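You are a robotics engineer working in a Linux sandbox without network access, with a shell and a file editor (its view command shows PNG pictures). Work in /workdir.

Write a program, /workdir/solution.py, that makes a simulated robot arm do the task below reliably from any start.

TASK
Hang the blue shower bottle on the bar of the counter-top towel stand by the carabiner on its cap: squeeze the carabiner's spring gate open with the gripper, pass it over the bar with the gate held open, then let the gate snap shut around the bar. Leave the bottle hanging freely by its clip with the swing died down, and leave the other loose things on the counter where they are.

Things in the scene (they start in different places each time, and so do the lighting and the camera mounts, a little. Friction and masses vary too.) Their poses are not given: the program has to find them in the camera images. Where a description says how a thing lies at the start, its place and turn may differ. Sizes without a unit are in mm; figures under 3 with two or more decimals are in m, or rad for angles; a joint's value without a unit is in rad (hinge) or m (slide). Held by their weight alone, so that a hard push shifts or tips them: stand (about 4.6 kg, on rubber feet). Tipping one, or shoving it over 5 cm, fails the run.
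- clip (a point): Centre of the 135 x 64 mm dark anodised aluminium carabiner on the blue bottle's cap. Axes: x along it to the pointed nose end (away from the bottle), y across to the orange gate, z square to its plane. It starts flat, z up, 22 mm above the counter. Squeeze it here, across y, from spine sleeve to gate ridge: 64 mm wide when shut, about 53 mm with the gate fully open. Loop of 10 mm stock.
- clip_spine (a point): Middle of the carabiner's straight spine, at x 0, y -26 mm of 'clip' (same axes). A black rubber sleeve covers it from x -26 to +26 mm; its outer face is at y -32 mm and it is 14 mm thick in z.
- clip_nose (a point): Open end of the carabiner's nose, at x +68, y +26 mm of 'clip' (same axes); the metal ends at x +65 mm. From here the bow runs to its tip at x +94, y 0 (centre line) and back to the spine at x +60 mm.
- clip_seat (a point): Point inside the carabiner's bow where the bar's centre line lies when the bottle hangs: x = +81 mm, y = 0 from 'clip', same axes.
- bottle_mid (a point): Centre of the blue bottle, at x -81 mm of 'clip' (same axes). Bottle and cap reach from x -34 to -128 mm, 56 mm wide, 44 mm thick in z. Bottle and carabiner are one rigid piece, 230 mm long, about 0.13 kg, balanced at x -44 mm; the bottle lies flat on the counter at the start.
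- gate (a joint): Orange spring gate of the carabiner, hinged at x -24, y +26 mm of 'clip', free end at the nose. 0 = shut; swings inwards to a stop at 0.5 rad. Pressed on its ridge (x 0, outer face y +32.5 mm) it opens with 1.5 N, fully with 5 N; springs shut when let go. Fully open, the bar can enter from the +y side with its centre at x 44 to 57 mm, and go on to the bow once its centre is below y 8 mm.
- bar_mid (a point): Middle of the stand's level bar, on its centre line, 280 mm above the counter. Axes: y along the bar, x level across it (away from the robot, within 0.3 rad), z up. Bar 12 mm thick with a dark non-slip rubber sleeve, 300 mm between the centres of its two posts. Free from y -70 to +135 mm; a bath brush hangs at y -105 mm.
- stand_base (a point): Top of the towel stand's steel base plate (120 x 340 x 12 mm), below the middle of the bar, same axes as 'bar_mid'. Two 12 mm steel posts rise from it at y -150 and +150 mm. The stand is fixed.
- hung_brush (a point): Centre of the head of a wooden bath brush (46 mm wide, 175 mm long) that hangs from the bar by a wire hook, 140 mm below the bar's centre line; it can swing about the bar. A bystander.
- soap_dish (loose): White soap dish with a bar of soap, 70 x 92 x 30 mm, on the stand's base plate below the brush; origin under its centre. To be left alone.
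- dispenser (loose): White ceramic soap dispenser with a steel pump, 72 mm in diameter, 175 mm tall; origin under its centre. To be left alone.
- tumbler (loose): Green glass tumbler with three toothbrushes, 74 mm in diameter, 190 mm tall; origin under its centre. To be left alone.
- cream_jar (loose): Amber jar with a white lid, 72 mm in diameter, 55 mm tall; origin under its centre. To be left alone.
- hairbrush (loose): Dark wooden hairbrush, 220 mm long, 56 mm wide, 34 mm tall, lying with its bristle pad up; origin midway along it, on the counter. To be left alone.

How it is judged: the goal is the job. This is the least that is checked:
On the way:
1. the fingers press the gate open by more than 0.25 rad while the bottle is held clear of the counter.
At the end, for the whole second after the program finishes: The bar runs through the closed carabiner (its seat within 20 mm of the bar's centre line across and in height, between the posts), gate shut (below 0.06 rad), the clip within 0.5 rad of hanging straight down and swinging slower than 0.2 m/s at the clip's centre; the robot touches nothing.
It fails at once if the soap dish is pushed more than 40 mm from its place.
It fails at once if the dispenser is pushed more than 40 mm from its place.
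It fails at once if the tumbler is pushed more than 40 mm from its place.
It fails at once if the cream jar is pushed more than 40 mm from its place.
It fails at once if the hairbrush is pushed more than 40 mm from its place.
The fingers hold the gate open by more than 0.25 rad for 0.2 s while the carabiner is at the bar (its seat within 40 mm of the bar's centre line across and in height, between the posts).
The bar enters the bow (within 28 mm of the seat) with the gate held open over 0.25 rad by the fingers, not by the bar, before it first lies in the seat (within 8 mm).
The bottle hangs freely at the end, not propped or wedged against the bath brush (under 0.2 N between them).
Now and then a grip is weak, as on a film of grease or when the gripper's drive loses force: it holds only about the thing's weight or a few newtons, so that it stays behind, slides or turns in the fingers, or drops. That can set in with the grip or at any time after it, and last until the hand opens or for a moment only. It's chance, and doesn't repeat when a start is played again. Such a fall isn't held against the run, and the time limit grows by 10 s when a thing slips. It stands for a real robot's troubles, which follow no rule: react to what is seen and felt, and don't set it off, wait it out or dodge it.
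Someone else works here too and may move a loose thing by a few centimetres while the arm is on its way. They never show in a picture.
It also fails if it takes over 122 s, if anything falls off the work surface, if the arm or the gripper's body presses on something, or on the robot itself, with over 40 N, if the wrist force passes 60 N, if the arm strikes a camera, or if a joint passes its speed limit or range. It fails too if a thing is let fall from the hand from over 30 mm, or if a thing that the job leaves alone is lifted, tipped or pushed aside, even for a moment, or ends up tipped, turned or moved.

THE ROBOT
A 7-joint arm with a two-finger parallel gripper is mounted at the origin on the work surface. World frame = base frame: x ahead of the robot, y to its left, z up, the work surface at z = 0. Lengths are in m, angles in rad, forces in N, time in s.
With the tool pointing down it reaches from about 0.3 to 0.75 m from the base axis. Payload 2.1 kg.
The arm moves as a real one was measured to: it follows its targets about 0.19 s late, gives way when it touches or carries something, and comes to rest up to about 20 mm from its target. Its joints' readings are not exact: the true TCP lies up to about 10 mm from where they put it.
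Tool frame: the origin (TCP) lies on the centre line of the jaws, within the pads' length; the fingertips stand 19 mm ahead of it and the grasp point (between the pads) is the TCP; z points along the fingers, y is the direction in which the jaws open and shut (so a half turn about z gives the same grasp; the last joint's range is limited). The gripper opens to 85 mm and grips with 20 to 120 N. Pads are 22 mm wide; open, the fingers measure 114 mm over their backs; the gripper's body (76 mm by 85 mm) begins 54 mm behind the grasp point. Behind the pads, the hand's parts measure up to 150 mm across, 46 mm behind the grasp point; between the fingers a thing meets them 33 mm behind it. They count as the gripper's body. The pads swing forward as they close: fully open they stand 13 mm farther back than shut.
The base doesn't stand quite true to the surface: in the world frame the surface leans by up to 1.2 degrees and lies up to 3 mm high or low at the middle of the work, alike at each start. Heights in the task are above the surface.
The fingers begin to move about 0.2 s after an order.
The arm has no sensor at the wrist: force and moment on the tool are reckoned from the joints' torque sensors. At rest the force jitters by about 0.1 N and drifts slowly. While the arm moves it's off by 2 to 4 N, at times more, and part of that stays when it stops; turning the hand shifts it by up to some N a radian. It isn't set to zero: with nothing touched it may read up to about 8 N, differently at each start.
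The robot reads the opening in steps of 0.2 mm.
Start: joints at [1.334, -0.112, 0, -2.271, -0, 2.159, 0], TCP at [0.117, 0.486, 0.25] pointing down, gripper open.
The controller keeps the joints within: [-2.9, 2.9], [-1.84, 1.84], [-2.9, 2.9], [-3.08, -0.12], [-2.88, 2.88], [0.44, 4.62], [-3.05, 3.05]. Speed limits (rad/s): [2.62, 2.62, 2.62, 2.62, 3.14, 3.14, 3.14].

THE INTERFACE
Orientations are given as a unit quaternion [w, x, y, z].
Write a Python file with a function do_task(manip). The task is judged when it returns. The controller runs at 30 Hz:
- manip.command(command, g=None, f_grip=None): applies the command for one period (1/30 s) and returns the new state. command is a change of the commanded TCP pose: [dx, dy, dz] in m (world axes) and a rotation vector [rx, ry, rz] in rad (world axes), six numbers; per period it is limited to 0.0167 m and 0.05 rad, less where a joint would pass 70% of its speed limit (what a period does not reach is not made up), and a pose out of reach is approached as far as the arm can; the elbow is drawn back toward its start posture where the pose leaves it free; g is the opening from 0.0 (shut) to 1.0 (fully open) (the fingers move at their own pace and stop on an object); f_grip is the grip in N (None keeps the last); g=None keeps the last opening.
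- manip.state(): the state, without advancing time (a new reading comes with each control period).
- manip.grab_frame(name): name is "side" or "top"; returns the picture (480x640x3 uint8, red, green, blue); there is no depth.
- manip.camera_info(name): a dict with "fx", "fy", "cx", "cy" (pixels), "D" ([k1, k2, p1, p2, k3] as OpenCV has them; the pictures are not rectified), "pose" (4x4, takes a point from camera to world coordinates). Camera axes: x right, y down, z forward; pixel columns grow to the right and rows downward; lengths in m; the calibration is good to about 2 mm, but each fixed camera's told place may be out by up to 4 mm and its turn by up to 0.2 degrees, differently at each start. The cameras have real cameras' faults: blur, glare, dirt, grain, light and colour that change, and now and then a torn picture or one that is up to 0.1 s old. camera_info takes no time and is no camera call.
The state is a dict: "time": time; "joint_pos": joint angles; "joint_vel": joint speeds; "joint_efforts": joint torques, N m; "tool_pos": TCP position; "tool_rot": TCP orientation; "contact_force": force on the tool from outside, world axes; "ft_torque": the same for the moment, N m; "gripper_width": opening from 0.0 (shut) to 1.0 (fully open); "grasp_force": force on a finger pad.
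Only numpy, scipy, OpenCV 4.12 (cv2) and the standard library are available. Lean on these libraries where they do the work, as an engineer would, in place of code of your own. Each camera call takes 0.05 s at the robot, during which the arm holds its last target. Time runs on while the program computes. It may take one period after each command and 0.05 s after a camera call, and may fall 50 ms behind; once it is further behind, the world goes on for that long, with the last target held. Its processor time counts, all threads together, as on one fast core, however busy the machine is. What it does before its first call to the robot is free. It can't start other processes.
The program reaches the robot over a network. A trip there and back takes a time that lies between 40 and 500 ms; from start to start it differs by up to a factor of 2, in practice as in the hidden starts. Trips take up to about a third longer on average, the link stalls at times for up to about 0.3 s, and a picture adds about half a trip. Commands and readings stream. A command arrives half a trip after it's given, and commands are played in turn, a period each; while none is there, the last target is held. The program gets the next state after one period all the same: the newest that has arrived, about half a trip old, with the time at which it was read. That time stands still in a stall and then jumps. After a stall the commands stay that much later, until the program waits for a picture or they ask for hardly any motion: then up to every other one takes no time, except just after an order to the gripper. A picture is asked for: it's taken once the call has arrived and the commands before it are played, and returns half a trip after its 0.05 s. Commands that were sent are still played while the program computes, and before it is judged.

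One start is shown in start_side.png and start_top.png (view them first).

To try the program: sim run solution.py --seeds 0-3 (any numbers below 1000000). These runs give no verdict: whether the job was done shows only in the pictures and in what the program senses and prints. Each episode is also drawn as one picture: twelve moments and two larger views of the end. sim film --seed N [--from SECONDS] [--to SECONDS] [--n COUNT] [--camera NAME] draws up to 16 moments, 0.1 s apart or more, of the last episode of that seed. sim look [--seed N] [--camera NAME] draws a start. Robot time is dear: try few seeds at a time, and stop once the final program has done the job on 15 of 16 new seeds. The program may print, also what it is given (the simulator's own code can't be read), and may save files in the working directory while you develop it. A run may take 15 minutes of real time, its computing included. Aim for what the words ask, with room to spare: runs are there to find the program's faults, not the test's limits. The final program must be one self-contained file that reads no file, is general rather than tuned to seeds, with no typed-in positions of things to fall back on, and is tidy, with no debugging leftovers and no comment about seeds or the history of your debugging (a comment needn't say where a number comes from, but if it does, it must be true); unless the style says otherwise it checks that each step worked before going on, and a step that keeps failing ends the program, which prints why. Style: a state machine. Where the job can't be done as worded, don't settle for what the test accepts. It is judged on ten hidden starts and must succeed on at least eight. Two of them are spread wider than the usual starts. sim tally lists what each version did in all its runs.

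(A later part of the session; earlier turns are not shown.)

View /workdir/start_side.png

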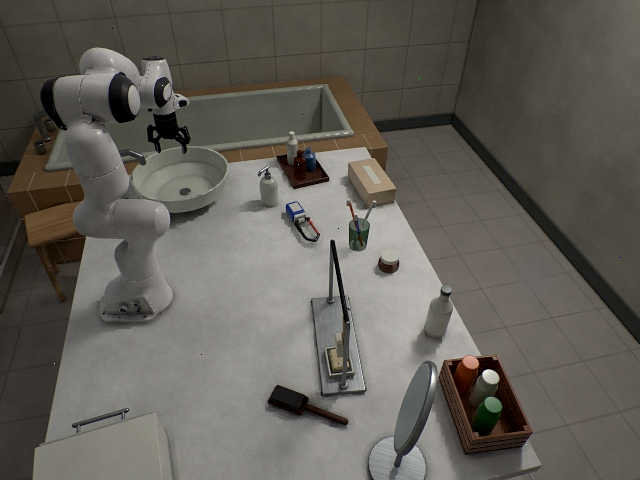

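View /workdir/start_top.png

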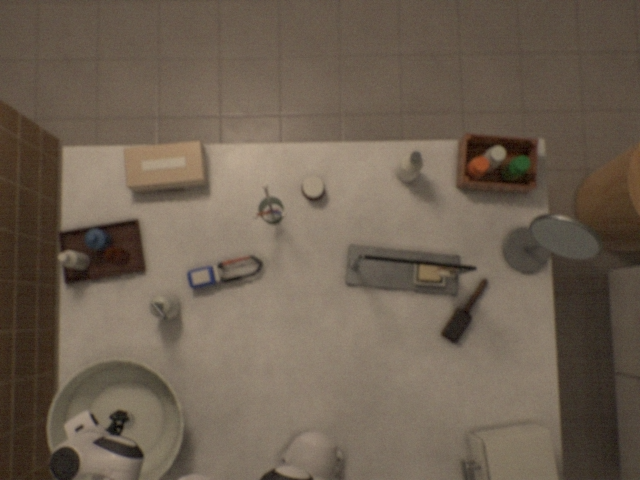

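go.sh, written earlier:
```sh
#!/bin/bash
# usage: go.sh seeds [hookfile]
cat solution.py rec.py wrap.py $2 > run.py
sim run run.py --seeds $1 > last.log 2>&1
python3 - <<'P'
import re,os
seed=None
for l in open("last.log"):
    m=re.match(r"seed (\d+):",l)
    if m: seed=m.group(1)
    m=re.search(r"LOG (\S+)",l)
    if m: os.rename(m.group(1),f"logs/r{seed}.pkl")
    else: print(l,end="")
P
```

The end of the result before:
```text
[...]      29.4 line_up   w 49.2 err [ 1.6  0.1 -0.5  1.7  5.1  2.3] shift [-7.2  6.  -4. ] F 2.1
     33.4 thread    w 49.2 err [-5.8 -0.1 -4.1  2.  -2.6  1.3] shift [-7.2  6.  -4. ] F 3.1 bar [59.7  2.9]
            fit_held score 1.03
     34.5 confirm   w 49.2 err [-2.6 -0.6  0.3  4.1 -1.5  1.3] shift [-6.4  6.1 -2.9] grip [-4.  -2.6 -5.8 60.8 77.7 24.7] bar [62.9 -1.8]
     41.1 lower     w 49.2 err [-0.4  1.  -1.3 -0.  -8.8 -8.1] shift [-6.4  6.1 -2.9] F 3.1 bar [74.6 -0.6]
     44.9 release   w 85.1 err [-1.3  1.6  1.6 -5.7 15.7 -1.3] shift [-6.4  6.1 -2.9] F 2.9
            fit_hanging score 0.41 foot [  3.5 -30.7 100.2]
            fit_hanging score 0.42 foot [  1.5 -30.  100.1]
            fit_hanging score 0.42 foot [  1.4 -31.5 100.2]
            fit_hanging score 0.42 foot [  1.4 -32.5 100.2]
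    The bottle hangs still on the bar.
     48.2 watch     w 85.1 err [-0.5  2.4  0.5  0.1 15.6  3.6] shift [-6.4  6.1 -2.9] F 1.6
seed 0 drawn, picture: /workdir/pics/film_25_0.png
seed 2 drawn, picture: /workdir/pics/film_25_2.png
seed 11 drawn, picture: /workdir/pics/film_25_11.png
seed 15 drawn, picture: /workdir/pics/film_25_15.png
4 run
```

```bash
cd /workdir; export OMP_NUM_THREADS=1 OPENBLAS_NUM_THREADS=1; python3 - <<'E'
from show import *
for seed in "0 2 11 15".split():
    L=load(seed)
    print(seed,[(n[0],(pose_error(tp(L["frames"][n[3]+1][2]),tp(L["frames"][n[3]][2]))*1e3)[:3].round(1)) for n in L["notes"] if n[0] in("sight","aim","confirm")])
s=open("solution.py").read()
def rep(a,b):
    global s
    assert a in s,a
    s=s.replace(a,b)
rep('''    """The clip's pose in the tool's frame; a positive tilt leans the hand over the bottle."""
    tool =''','''    """The clip's pose in the tool's frame; a positive tilt leans the hand over the bottle.

    The pads swing forward as they squeeze, which tips the clip's nose down a little.
    """
    tilt, depth = (tilt + .07, .003) if width == SQUEEZED else (tilt, -.002)
    tool =''')
rep("FACE_DOWN @ (HALF_TURN if turned else np.eye(4))\n","FACE_DOWN @ (HALF_TURN if turned else np.eye(4)) @ pose(pos=(0, 0, -depth))\n")
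rep('''        return [self.arm.picture(camera) for camera in self.cameras]''','''        """Both views, side first.  The side picture is taken last, to match the latest reading."""
        self.arm.hold(.2)
        return [self.arm.picture(camera) for camera in self.cameras[::-1]][::-1]''')
rep("        self.trips = []\n","        self.trips = []\n")
open("solution.py","w").write(s)
w=open("show.py").read()
open("show.py","w").write(w)
E
cat > mkhook.py <<'E'
import sys
# each case: state, delay s, opening mm, duration s (0 = until the hand opens); picked by stand position
print(f'''
def HOOK(j,m):
    CASES={sys.argv[1]}
    st=dict(on=None,done=False,t=None,case=None,forced=False); cmd=m.command
    def command(c,g=None,f_grip=None):
        if j.stand is not None and st["case"] is None:
            st["case"]=min(CASES,key=lambda k:norm(np.array(k[0])-j.stand[:2,3]*1e3))[1:]
        if st["case"] and not st["done"]:
            name,delay,w,dur=st["case"]
            import sys as _s
            fr=_s._getframe(); names=set()
            while fr: names.add(fr.f_code.co_name); fr=fr.f_back
            if st["t"] is None and name in names: st["t"]=0
            if st["t"] is not None:
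                st["t"]+=1
                if st["t"]==int(delay*30)+1: g=w/85; st["forced"]=True; print("   HOOK loosen",st["case"],m.state()["time"])
                elif st["forced"] and g==1.0: st["done"]=True
                elif st["forced"] and dur and st["t"]>(delay+dur)*30: g=0.; st["done"]=True; print("   HOOK restore")
        return cmd(c,g,f_grip)
    m.command=command
''')
E
python3 mkhook.py '[((598,132),"carry",1.2,61,0),((566,200),"line_up",.2,85,.5),((470,290),"carry",2.,62.5,.5),((521,155),"thread",1.0,61,0)]' > hook.py; ./go.sh 0,2,11,15 hook.py
```

```text
0 [('sight', array([ 0.2,  0.3, -0.1])), ('aim', array([ 0. , -0.1,  0. ])), ('confirm', array([ 0., -0., -0.]))]
2 [('sight', array([ 0.1,  0.2, -0.2])), ('aim', array([ 0.1, -0.2,  0. ])), ('confirm', array([ 0. , -0.1, -0. ]))]
11 [('sight', array([ 0.1,  0.1, -0.1])), ('aim', array([ 0.3, -0.3,  0.1])), ('confirm', array([-0. , -0.1, -0.1]))]
15 [('sight', array([ 0.1,  0.1, -0.1])), ('aim', array([ 0., -0.,  0.])), ('confirm', array([ 0.1, -0.2, -0. ]))]
seed 0: ran (80.29 s, 4.87 s of it while the program computed)
  peaks (forces smoothed over 0.04 s; joint_speed as a share of its limit): {'wrist_N': 17.85, 'joint_speed': 0.38}
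  printed:
            fit_lying seen 0.92 at [ 566.3 -204.3   23. ] up 1
      1.4 survey    w 85.1 err [ 0.   0.2  2.1  4.  -1.   0.1] shift [0. 0. 0.] F 3.1
            plan_grasp room 1.09 (0, False) stand [598.4 131.8] -0.19
      7.7 approach  w 85.1 err [  1.8  -0.3   6.4  10.9 -22.7  15. ] shift [0. 0. 0.] F 6.3
            fit_lying seen 0.91 at [ 566.1 -204.    23. ] up 1
      9.3 sight     w 85.1 err [  0.3  -2.4   9.7  -8.5 -14.7   9.2] shift [0.7 6.  0. ] F 5.3 tilt 0 lag 19
     15.8 straddle  w 85.1 err [  2.1  -0.5 -15.9   4.   -1.5   1.6] shift [ 1.4  8.5 -3.2] F 10.1
     20.5 grasp     w 49.8 err [-2.7  1.7 -1.8  2.4  2.9  3.2] shift [ 1.4  8.5 -3.2] F 11.0
       HOOK loosen ('carry', 1.2, 61, 0) 21.7083
     22.5 carry     w 60.1 err [ -25.8  121.1   44.1 -297.2  164.   -88.7] shift [ 1.4  8.5 -3.2] F 3.8 (1, -0.025, 0.65, 0.3, False)
    22.5 s, carry: the fingers are 60 mm apart, not holding the gate open
     23.2 check_hold w 61.0 err [-12.1   5.8   3.8 -66.5  -1.8 -31. ] shift [ 1.4  8.5 -3.2]
            fit_held score 0.45
     30.8 put_down  w 61.1 err [  7.3  -0.4  -4.8   4.3 -28.2   8.6] shift [ 1.4  8.5 -3.2] F 21.2
     34.0 rise      w 85.1 err [ 0.9  1.2  1.8  8.9  2.1 13. ] shift [ 1.4  8.5 -3.2] F 3.5
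            fit_lying seen 0.91 at [ 578.4 -204.6   22.8] up 1
     35.6 sight     w 85.1 err [ 1.2  1.1  1.9  8.2  1.1 13. ] shift [ 1.3  9.1 -3.2] F 0.7 tilt 0 lag 19
     42.3 straddle  w 85.1 err [  0.3   0.3 -14.8  -0.7  -0.7  -8.2] shift [ 1.5  9.5 -3.8] F 10.0
     47.0 grasp     w 50.1 err [-2.2  1.1 -1.4 -0.4  4.  -0.6] shift [ 1.5  9.5 -3.8] F 9.9
     50.7 carry     w 50.1 err [  8.3  -7.7   0.2 -31.5 -32.7  30.5] shift [ 1.5  9.5 -3.8] F 4.3 (1, -0.025, 0.65, 0.3, False)
            fit_held score 1.05
     52.4 aim       w 50.1 err [  6.8  -6.1   1.1 -26.2 -27.6  32.1] shift [-1.2  6.1 -3.4] F 2.4 (1, -0.025, 0.65, 0.3, False) grip [-2.8 -0.3 -1.2 -2.6 16.5 -8.4]
     57.1 line_up   w 50.1 err [ 0.3  0.9 -1.2  8.4  5.4 -2.7] shift [-1.2  6.1 -3.4] F 2.2
     61.3 thread    w 50.1 err [-6.   0.4 -3.8  3.5 -2.4  1.7] shift [-1.2  6.1 -3.4] F 3.3 bar [59.5  2.4]
            fit_held score 1.02
     63.0 confirm   w 50.1 err [-3.2 -0.6  0.8  4.9 -1.7  1.1] shift [-1.6  4.3 -4.6] F 3.0 grip [ -2.   -0.2   0.2  10.4  25.9 -13.7] bar [62.6 -3.3]
     70.6 lower     w 50.1 err [ -2.9  -0.8  -0.7   2.4  -9.3 -16.7] shift [-1.6  4.3 -4.6] F 4.0 bar [74.5 -3.7]
     74.6 release   w 85.1 err [-1.2  1.9  0.2 -5.3 21.3 -1.1] shift [-1.6  4.3 -4.6] F 3.7
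            fit_hanging score 0.74 foot [  1.1 -30.4 100. ]
            fit_hanging score 0.73 foot [  0.8 -32.7 100. ]
            fit_hanging score 0.73 foot [  0.8 -33.  100.1]
            fit_hanging score 0.73 foot [  0.8 -32.5 100. ]
    The bottle hangs still on the bar.
     78.6 watch     w 85.1 err [ 0.5  1.   1.  -3.7 17.9  2.7] shift [-1.6  4.3 -4.6] F 1.1
seed 2: ran (45.38 s, 3.33 s of it while the program computed)
  peaks (forces smoothed over 0.04 s; joint_speed as a share of its limit): {'wrist_N': 13.23, 'joint_speed': 0.22}; upsets: ['bottle was moved 19 mm at 6.7 s']
  printed:
            fit_lying seen 0.88 at [ 622.2 -149.7   21.5] up 1
      1.1 survey    w 85.1 err [ 0.   0.1  2.1  3.9 -0.9  0. ] shift [0. 0. 0.] F 2.3
            plan_grasp room 0.97 (0, False) stand [566.3 199.8] -0.14
      7.4 approach  w 85.1 err [  1.5   1.2   7.1   7.4 -18.7 -20.9] shift [0. 0. 0.] F 3.0
            fit_lying seen 1.00 at [ 639.1 -157.6   21.4] up 1
      8.7 sight     w 85.1 err [  0.2  -1.1   9.9  -7.7 -13.6 -14.9] shift [ 3.   5.2 -0. ] F 1.9 tilt 0 lag 16
     15.2 straddle  w 85.1 err [  0.3   0.3 -19.3   0.5  -1.8  -1.1] shift [ 3.9  7.7 -3.3] F 11.9
     19.8 grasp     w 49.4 err [-1.7  0.7 -1.7  0.6  2.7  0.8] shift [ 3.9  7.7 -3.3] F 12.9
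     23.7 carry     w 49.4 err [  6.7  -2.8   1.7  -9.  -41.4  24. ] shift [ 3.9  7.7 -3.3] F 4.2 (1, -0.025, 0.65, 0.3, False)
            fit_held score 1.09
     24.9 aim       w 49.4 err [  6.1  -3.2   1.4  -4.9 -36.3  22.6] shift [-0.5  5.6 -5.6] F 3.5 (1, -0.025, 0.65, 0.3, False) grip [ -2.9  -1.9  -1.   12.  -14.5  16.2]
       HOOK loosen ('line_up', 0.2, 85, 0.5) 26.0167
       HOOK restore
     26.6 line_up   w 62.3 err [ 32.3   1.8   1.9  -7.9 -19.   -3.5] shift [-0.5  5.6 -5.6] F 2.4
    26.6 s, line_up: the fingers are 62 mm apart, not holding the gate open
     29.0 back_out  w 0.0 err [-13.3  -4.2  -0.1   6.9  14.7 -13.5] shift [-0.5  5.6 -5.6] F 2.9
    The bottle has slipped out of the fingers.
     30.1 check_hold w 82.8 err [-13.   -3.7  -0.6   8.7  16.2 -10.2] shift [-0.5  5.6 -5.6] F 2.3
            fit_lying seen 0.10 at [ 928.7 -647.2   21.6] up -1
     31.5 search    w 85.1 err [-12.7  -3.5  -0.8   9.5  16.9  -9.2] shift [-0.5  5.6 -5.6] F 1.8
    31.5 s, search: the bottle is not seen lying on the counter
     35.3 park      w 85.1 err [-7.  -3.9 -1.5 29.5  6.7 10.8] shift [-0.5  5.6 -5.6] F 2.0
            fit_lying seen 0.09 at [ 929.8 -639.7   21.5] up -1
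     36.6 search    w 85.1 err [-6.9 -3.8 -0.8 27.2  2.3  4.8] shift [-0.5  5.6 -5.6] F 1.9
    36.6 s, search: the bottle is not seen lying on the counter
     38.7 park      w 85.1 err [-6.  -3.9 -0.8 25.7 -2.9  3. ] shift [-0.5  5.6 -5.6] F 0.7
            fit_lying seen 0.09 at [ 928.7 -647.2   21.6] up -1
     40.2 search    w 85.1 err [-5.6 -4.  -0.9 24.9 -5.8  2. ] shift [-0.5  5.6 -5.6] F 0.5
    40.2 s, search: the bottle is not seen lying on the counter
     42.3 park      w 85.1 err [-5.2 -4.1 -0.9 24.1 -8.5  1.1] shift [-0.5  5.6 -5.6] F 0.4
            fit_lying seen 0.16 at [ 938.7 -650.7   21.5] up -1
     43.6 search    w 85.1 err [-5.  -4.1 -0.9 23.8 -9.6  0.7] shift [-0.5  5.6 -5.6] F 0.4
    43.6 s, search: the bottle is not seen lying on the counter
    Giving up: search keeps failing.
seed 11: ran (41.7 s, 5.62 s of it while the program computed)
  peaks (forces smoothed over 0.04 s; joint_speed as a share of its limit): {'wrist_N': 9.15, 'joint_speed': 0.4}
  printed:
            fit_lying seen 0.92 at [ 481.5 -224.3   24.5] up 1
      1.0 survey    w 85.1 err [ 0.   0.1  2.1  3.9 -1.  -0. ] shift [0. 0. 0.] F 2.4
            plan_grasp room 0.60 (-0.2, False) stand [470.  289.9] -0.18
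      7.8 approach  w 85.1 err [  3.3   0.5   2.3  11.1 -25.8  -8.2] shift [0. 0. 0.] F 3.7
            fit_lying seen 0.92 at [ 482.6 -223.5   24.5] up 1
      9.2 sight     w 85.1 err [  2.2  -1.8   8.1  -8.7 -19.5  -6.6] shift [-5.2  5.1 -0. ] F 1.0 tilt -0.2 lag 15
     14.9 straddle  w 85.1 err [  2.4  -0.9 -15.    4.8  -0.6   4.3] shift [-5.   6.2 -1.6] F 10.1
     19.2 grasp     w 50.5 err [-1.9  1.1 -1.9  3.9  2.6  5.2] shift [-5.   6.2 -1.6] F 10.9
       HOOK loosen ('carry', 2.0, 62.5, 0.5) 21.3
       HOOK restore
     21.9 carry     w 61.0 err [ -45.6  145.5    5.7 -386.4  -82.9 -223.3] shift [-5.   6.2 -1.6] F 3.1 (1, -0.025, 0.65, 0.3, False)
    21.9 s, carry: the fingers are 61 mm apart, not holding the gate open
     22.5 check_hold w 38.2 err [  5.8  -6.8   4.4 -37.3 -17.3 -43. ] shift [-5.   6.2 -1.6]
     23.3 put_down  w 0.0 err [ 5.7 -0.2  1.6 -1.4  1.4  3.8] shift [-5.   6.2 -1.6] F 2.4
    The bottle has slipped out of the fingers.
     24.4 check_hold w 75.2 err [5.3 1.7 1.3 6.1 3.9 8.4] shift [-5.   6.2 -1.6] F 0.9
            fit_lying seen 0.88 at [ 550.7 -112.3   22.3] up -1
     25.7 search    w 85.1 err [5.3 2.1 1.  9.2 4.5 8.4] shift [-5.   6.2 -1.6] F 0.9
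            plan_grasp room -0.22 (0, True) stand [470.  289.9] -0.18
     25.7 approach  w 85.1 err [5.3 2.1 1.  9.2 4.5 8.4] shift [-5.   6.2 -1.6]
    25.7 s, approach: there is no room to take the bottle and hang it
     30.1 park      w 85.1 err [ 3.5 -2.  -1.  26.9 -4.1 12.3] shift [-5.   6.2 -1.6] F 2.1
            fit_lying seen 0.88 at [ 550.7 -112.4   22.3] up -1
     31.2 search    w 85.1 err [  3.2  -1.4  -1.2  22.2 -14.7   9.7] shift [-5.   6.2 -1.6] F 1.1
            plan_grasp room -0.22 (0, True) stand [470.  289.9] -0.18
     31.2 approach  w 85.1 err [  3.2  -1.4  -1.2  22.2 -14.7   9.7] shift [-5.   6.2 -1.6]
    31.2 s, approach: there is no room to take the bottle and hang it
     34.0 park      w 85.1 err [  5.3  -1.4  -1.6  17.7 -27.5   5.4] shift [-5.   6.2 -1.6] F 0.9
            fit_lying seen 0.88 at [ 550.7 -112.4   22.3] up -1
     35.2 search    w 85.1 err [  5.8  -1.3  -1.7  16.7 -30.7   2.7] shift [-5.   6.2 -1.6] F 1.0
            plan_grasp room -0.22 (0, True) stand [470.  289.9] -0.18
     35.2 approach  w 85.1 err [  5.8  -1.3  -1.7  16.7 -30.7   2.7] shift [-5.   6.2 -1.6]
    35.2 s, approach: there is no room to take the bottle and hang it
     38.0 park      w 85.1 err [  5.5  -1.1  -1.7  16.5 -30.5  -2.3] shift [-5.   6.2 -1.6] F 0.6
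            fit_lying seen 0.88 at [ 550.7 -112.5   22.3] up -1
     39.3 search    w 85.1 err [  5.4  -1.   -1.8  16.4 -30.6  -4.3] shift [-5.   6.2 -1.6] F 0.7
            plan_grasp room -0.22 (0, True) stand [470.  289.9] -0.18
     39.3 approach  w 85.1 err [  5.4  -1.   -1.8  16.4 -30.6  -4.3] shift [-5.   6.2 -1.6]
    39.3 s, approach: there is no room to take the bottle and hang it
    Giving up: approach keeps failing.
seed 15: ran (92.44 s, 5.43 s of it while the program computed)
  peaks (forces smoothed over 0.04 s; joint_speed as a share of its limit): {'wrist_N': 15.99, 'joint_speed': 0.25}
  printed:
            fit_lying seen 0.90 at [ 444.6 -273.6   25.6] up 1
      1.1 survey    w 85.1 err [ 0.   0.2  2.1  4.  -0.9  0.1] shift [0. 0. 0.] F 0.5
            plan_grasp room 0.85 (0, False) stand [521.6 155.4] -0.17
      8.2 approach  w 85.1 err [  3.1  -1.7  -1.9   8.3 -28.4  10.7] shift [0. 0. 0.] F 3.9
            fit_lying seen 0.93 at [ 444.7 -273.7   25.6] up 1
      9.7 sight     w 85.1 err [  1.8  -1.5   6.9  -0.7 -22.4  13.9] shift [-3.7  7.8  0. ] F 2.7 tilt 0 lag 15
     15.5 straddle  w 85.1 err [  2.5  -1.  -15.2  -3.4   2.4 -12.6] shift [-3.4  9.6 -2.7] F 12.0
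     19.9 grasp     w 49.4 err [-1.9  0.5 -1.7  0.2  1.5 -2.1] shift [-3.4  9.6 -2.7] F 15.5
     24.5 carry     w 49.4 err [  5.7  -2.5   1.2 -11.7 -25.8  28.2] shift [-3.4  9.6 -2.7] F 3.9 (1, -0.025, 0.65, 0.3, False)
            fit_held score 1.18
     25.7 aim       w 49.4 err [  5.2  -3.    1.1 -13.6 -25.7  24.5] shift [-7.4  5.7 -4.1] F 2.7 (1, -0.025, 0.65, 0.45, False) grip [-3.5 -1.8  0.8 50.6 -0.7 24.7]
     29.9 line_up   w 49.4 err [ 0.3 -0.1 -0.3  4.3  5.7  0.9] shift [-7.4  5.7 -4.1] F 1.6
       HOOK loosen ('thread', 1.0, 61, 0) 30.925
     31.6 thread    w 58.7 err [  4.3  12.6 -18.5  22.8 -14.7  -7.1] shift [-7.4  5.7 -4.1] F 2.0 bar [44.8 40.5]
    31.6 s, thread: the fingers are 59 mm apart, not holding the gate open
     36.7 back_out  w 61.0 err [-4.5 -0.4 -0.4 -0.6 -0.7 -5.2] shift [-7.4  5.7 -4.1] F 2.2
     36.7 check_hold w 61.0 err [-4.5 -0.4 -0.4 -0.6 -0.7 -5.2] shift [-7.4  5.7 -4.1]
            fit_held score 0.64
     47.4 put_down  w 61.0 err [ -2.9  -1.8 -16.8  -1.    6.6  -0.4] shift [-2.8  7.8 -0.1] F 15.1
     50.5 rise      w 85.1 err [-7.5 -2.1  3.7 -5.2 35.5  3.7] shift [-2.8  7.8 -0.1] F 13.6
            fit_lying seen 0.93 at [ 424.6 -252.7   25.7] up 1
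     51.6 sight     w 85.1 err [-7.3 -2.4  3.8 -6.4 34.7  3.9] shift [-3.8  7.9 -0.2] F 0.8 tilt 0 lag 15
     58.1 straddle  w 85.1 err [  3.2  -0.2 -13.6   2.9  -1.2   3.2] shift [-3.6  9.4 -2.4] F 13.5
     62.4 grasp     w 49.2 err [-2.2 -0.  -1.7  3.2  1.1  2.1] shift [-3.6  9.4 -2.4] F 10.9
     67.2 carry     w 49.2 err [  4.7  -3.1   1.6 -12.  -24.1  20.5] shift [-3.6  9.4 -2.4] F 4.3 (1, -0.025, 0.65, 0.3, False)
            fit_held score 1.17
     68.4 aim       w 49.2 err [  4.3  -3.7   1.3 -13.9 -23.8  16.5] shift [-7.5  6.4 -4.1] F 2.9 (1, -0.025, 0.65, 0.45, False) grip [-3.2 -2.4  0.5 45.2  1.4 38.3]
     72.4 line_up   w 49.2 err [ 1.  -1.1  0.7  1.6  8.2  1.4] shift [-7.5  6.4 -4.1] F 2.0
     76.4 thread    w 49.2 err [-4.7 -1.8 -3.2  2.  -1.7  2.9] shift [-7.5  6.4 -4.1] F 2.3 bar [61.2  2. ]
            fit_held score 1.03
     77.8 confirm   w 49.2 err [-2.4 -0.8  1.2  5.1 -1.2  2.3] shift [-7.1  6.  -4.6] F 2.1 grip [-3.7 -3.2  0.3 50.5  7.2 28.8] bar [64.1 -2.5]
     83.8 lower     w 49.2 err [ -0.8   0.   -0.4  -6.2 -18.5 -10.7] shift [-7.1  6.  -4.6] F 2.0 bar [75.3 -2.4]
     87.5 release   w 85.1 err [-0.7  1.2  1.5 -6.4 20.8 -0. ] shift [-7.1  6.  -4.6] F 4.0
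            fit_hanging score 0.42 foot [  0.6 -29.1 100. ]
            fit_hanging score 0.42 foot [  0.1 -27.9 100. ]
            fit_hanging score 0.42 foot [  1.4 -30.7 100.1]
            fit_hanging score 0.42 foot [  1.3 -30.5 100.1]
    The bottle hangs still on the bar.
     90.7 watch     w 85.1 err [-0.   2.4 -0.   0.4 21.8  5.7] shift [-7.1  6.  -4.6] F 2.1
seed 0 drawn, picture: /workdir/pics/film_29_0.png
seed 2 drawn, picture: /workdir/pics/film_29_2.png
seed 11 drawn, picture: /workdir/pics/film_29_11.png
seed 15 drawn, picture: /workdir/pics/film_29_15.png
4 run
```

View /workdir/pics/film_29_2.png

```bash
cd /workdir; sim film --seed 0 --from 21.5 --to 32.5 --n 16 --camera side; sim film --seed 15 --from 36 --to 49.5 --n 16 --camera side; cat > a7.py <<'E'
from show import *
out=[]
for seed in sys.argv[1].split(","):
    L=load(seed); cams=[Camera(c,L["info"][c]) for c in("side","top")]
    for n in L["notes"][:-1]:
        if n[0] in sys.argv[2].split(",") and n[4]>n[3]:
            s=n[5]
            for f in range(n[3],n[3]+2):
                cn,fr,st,_=L["frames"][f]; c=cams[cn=="top"]; c.pose=s["cams"][cn=="top"]
                out.append(overlay(c,fr,[],3,160,tp(st)[:3,3]-[0,0,.03] if n[0]!="search" else s["stand"][:3,3]))
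sheet(out[:12],4)
E
python3 a7.py 0,15,2 put_down,search
```

View /workdir/pics/z.png

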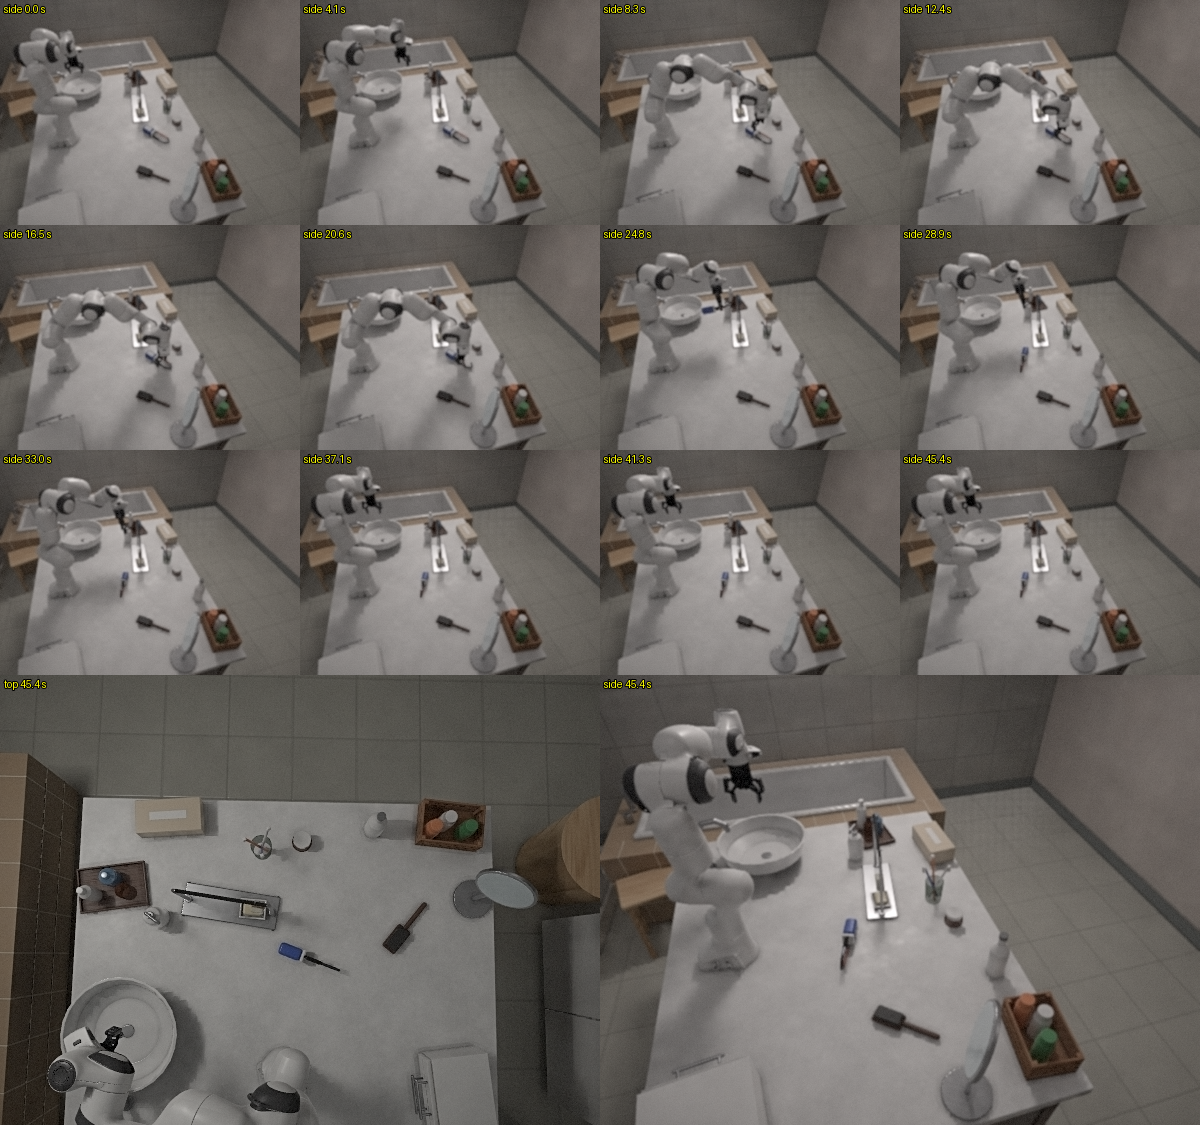

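```text
picture: /workdir/pics/part_1_0.png
picture: /workdir/pics/part_2_15.png
```

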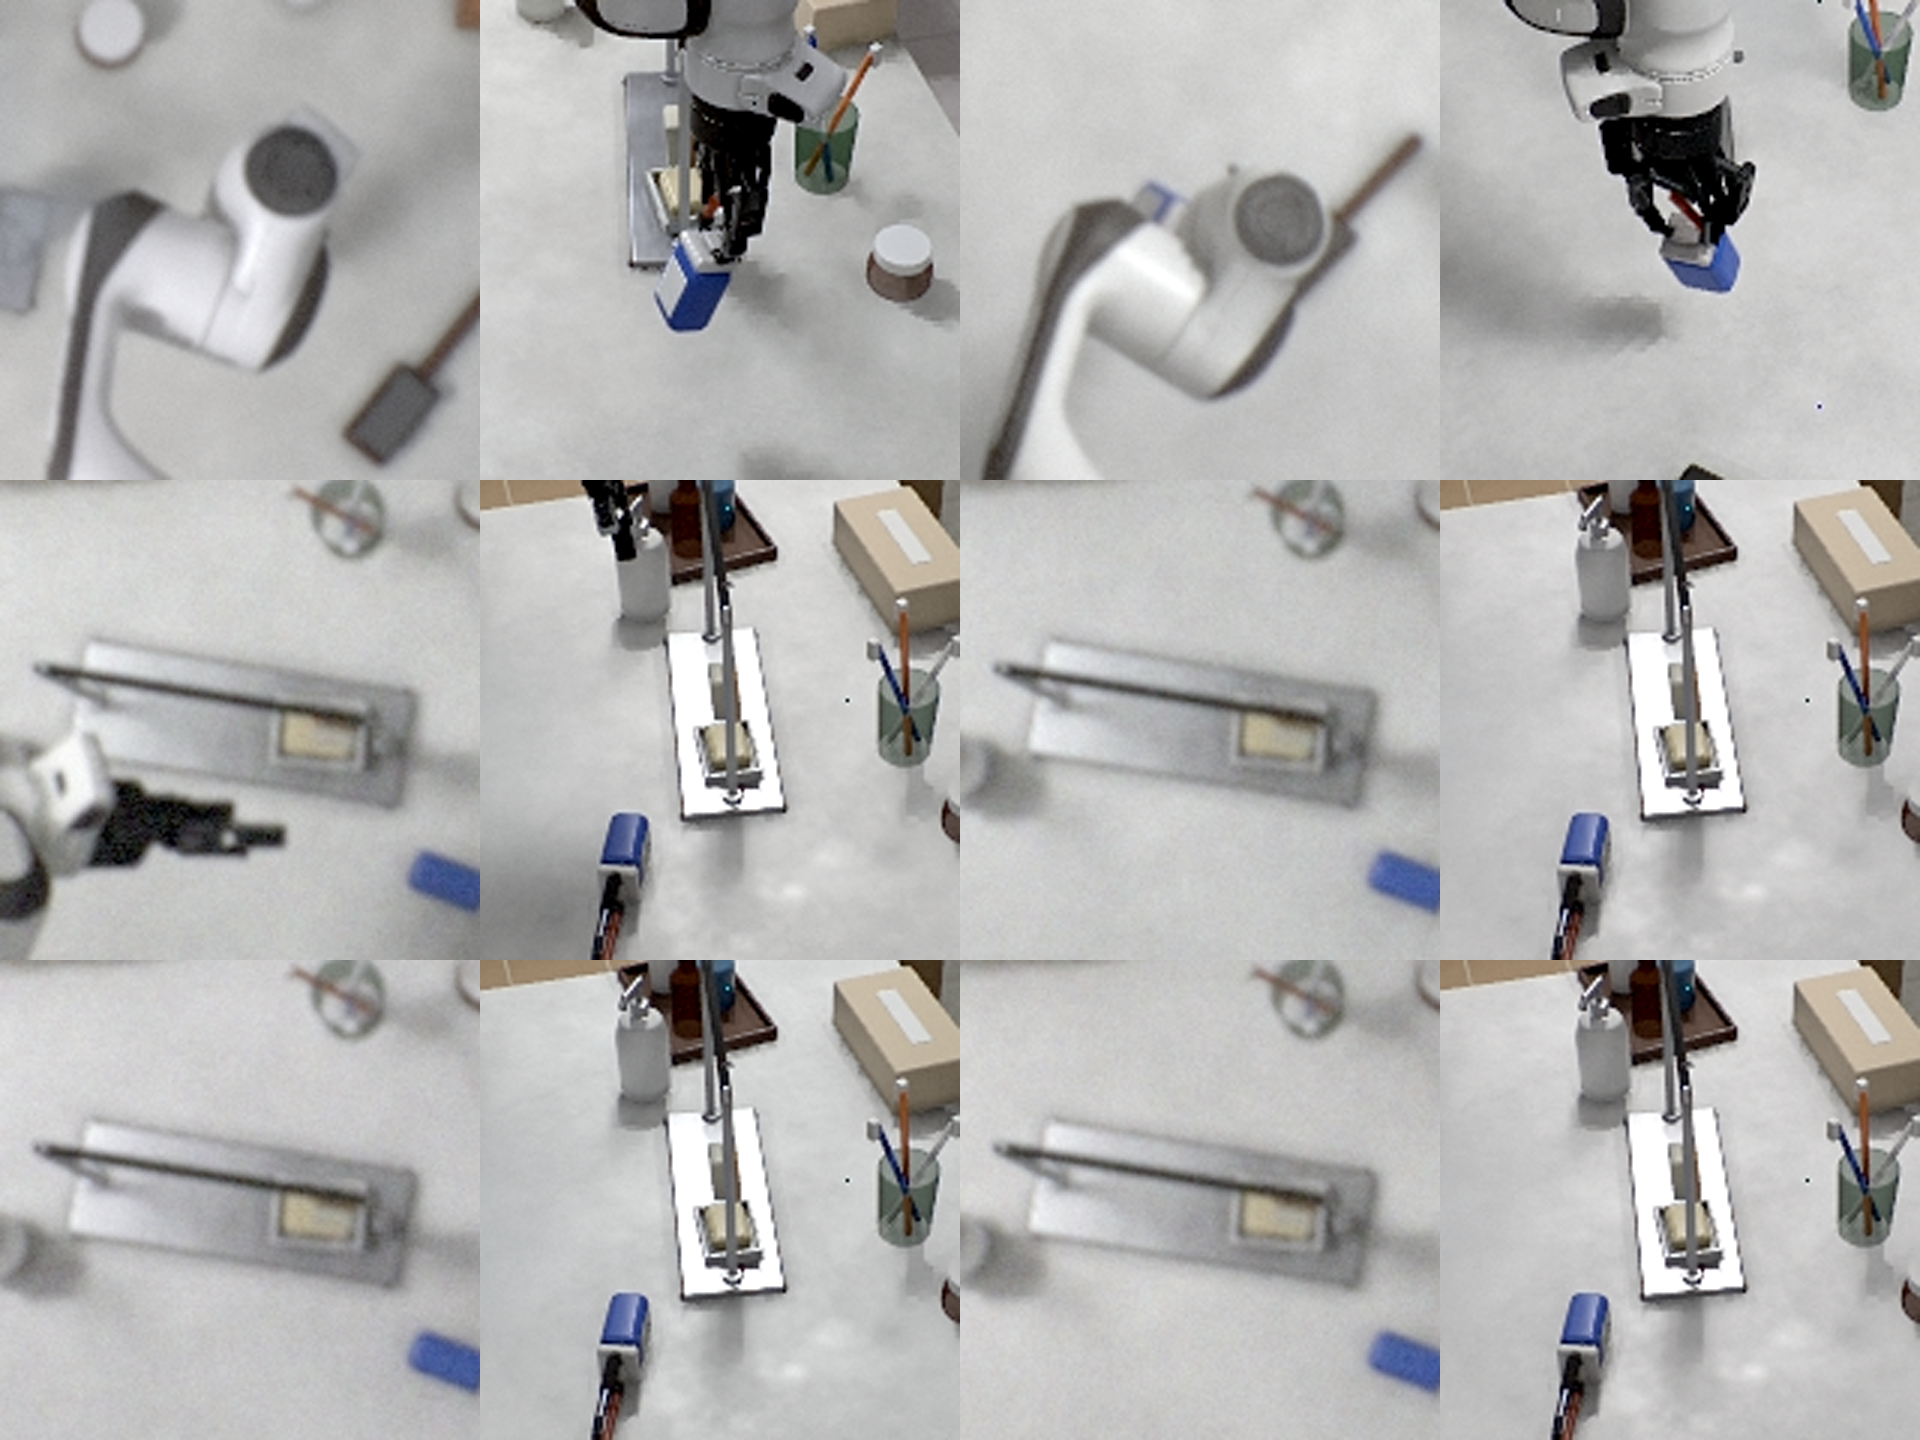

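View /workdir/pics/part_2_15.png

```bash
cd /workdir; export OMP_NUM_THREADS=1 OPENBLAS_NUM_THREADS=1; cat > a8.py <<'E'
from show import *
P=[]
for seed in sys.argv[1].split(","):
    L=load(seed); n=[n for n in L["notes"] if n[0]==sys.argv[2]][0]; G=L["notes"][-1][1]; k0,k1=n[1],min(n[2]+int(sys.argv[3]),len(G))
    S=[s for c,g,s in L["log"][k0:k1]]; t=np.array([s["time"] for s in S])
    P+=[("z,goal "+seed,t,np.c_[[s["tool_pos"][2] for s in S],[g[0][2,3] for g in G[k0:k1]]]),("F",t,[s["contact_force"]-g[4] for s,g in zip(S,G[k0:k1])]),("w",t,[s["gripper_width"]*85 for s in S])]
plot(P,"pics/z.png",1400,150)
E
python3 a8.py 0,15 put_down 90
```

View /workdir/pics/z.png

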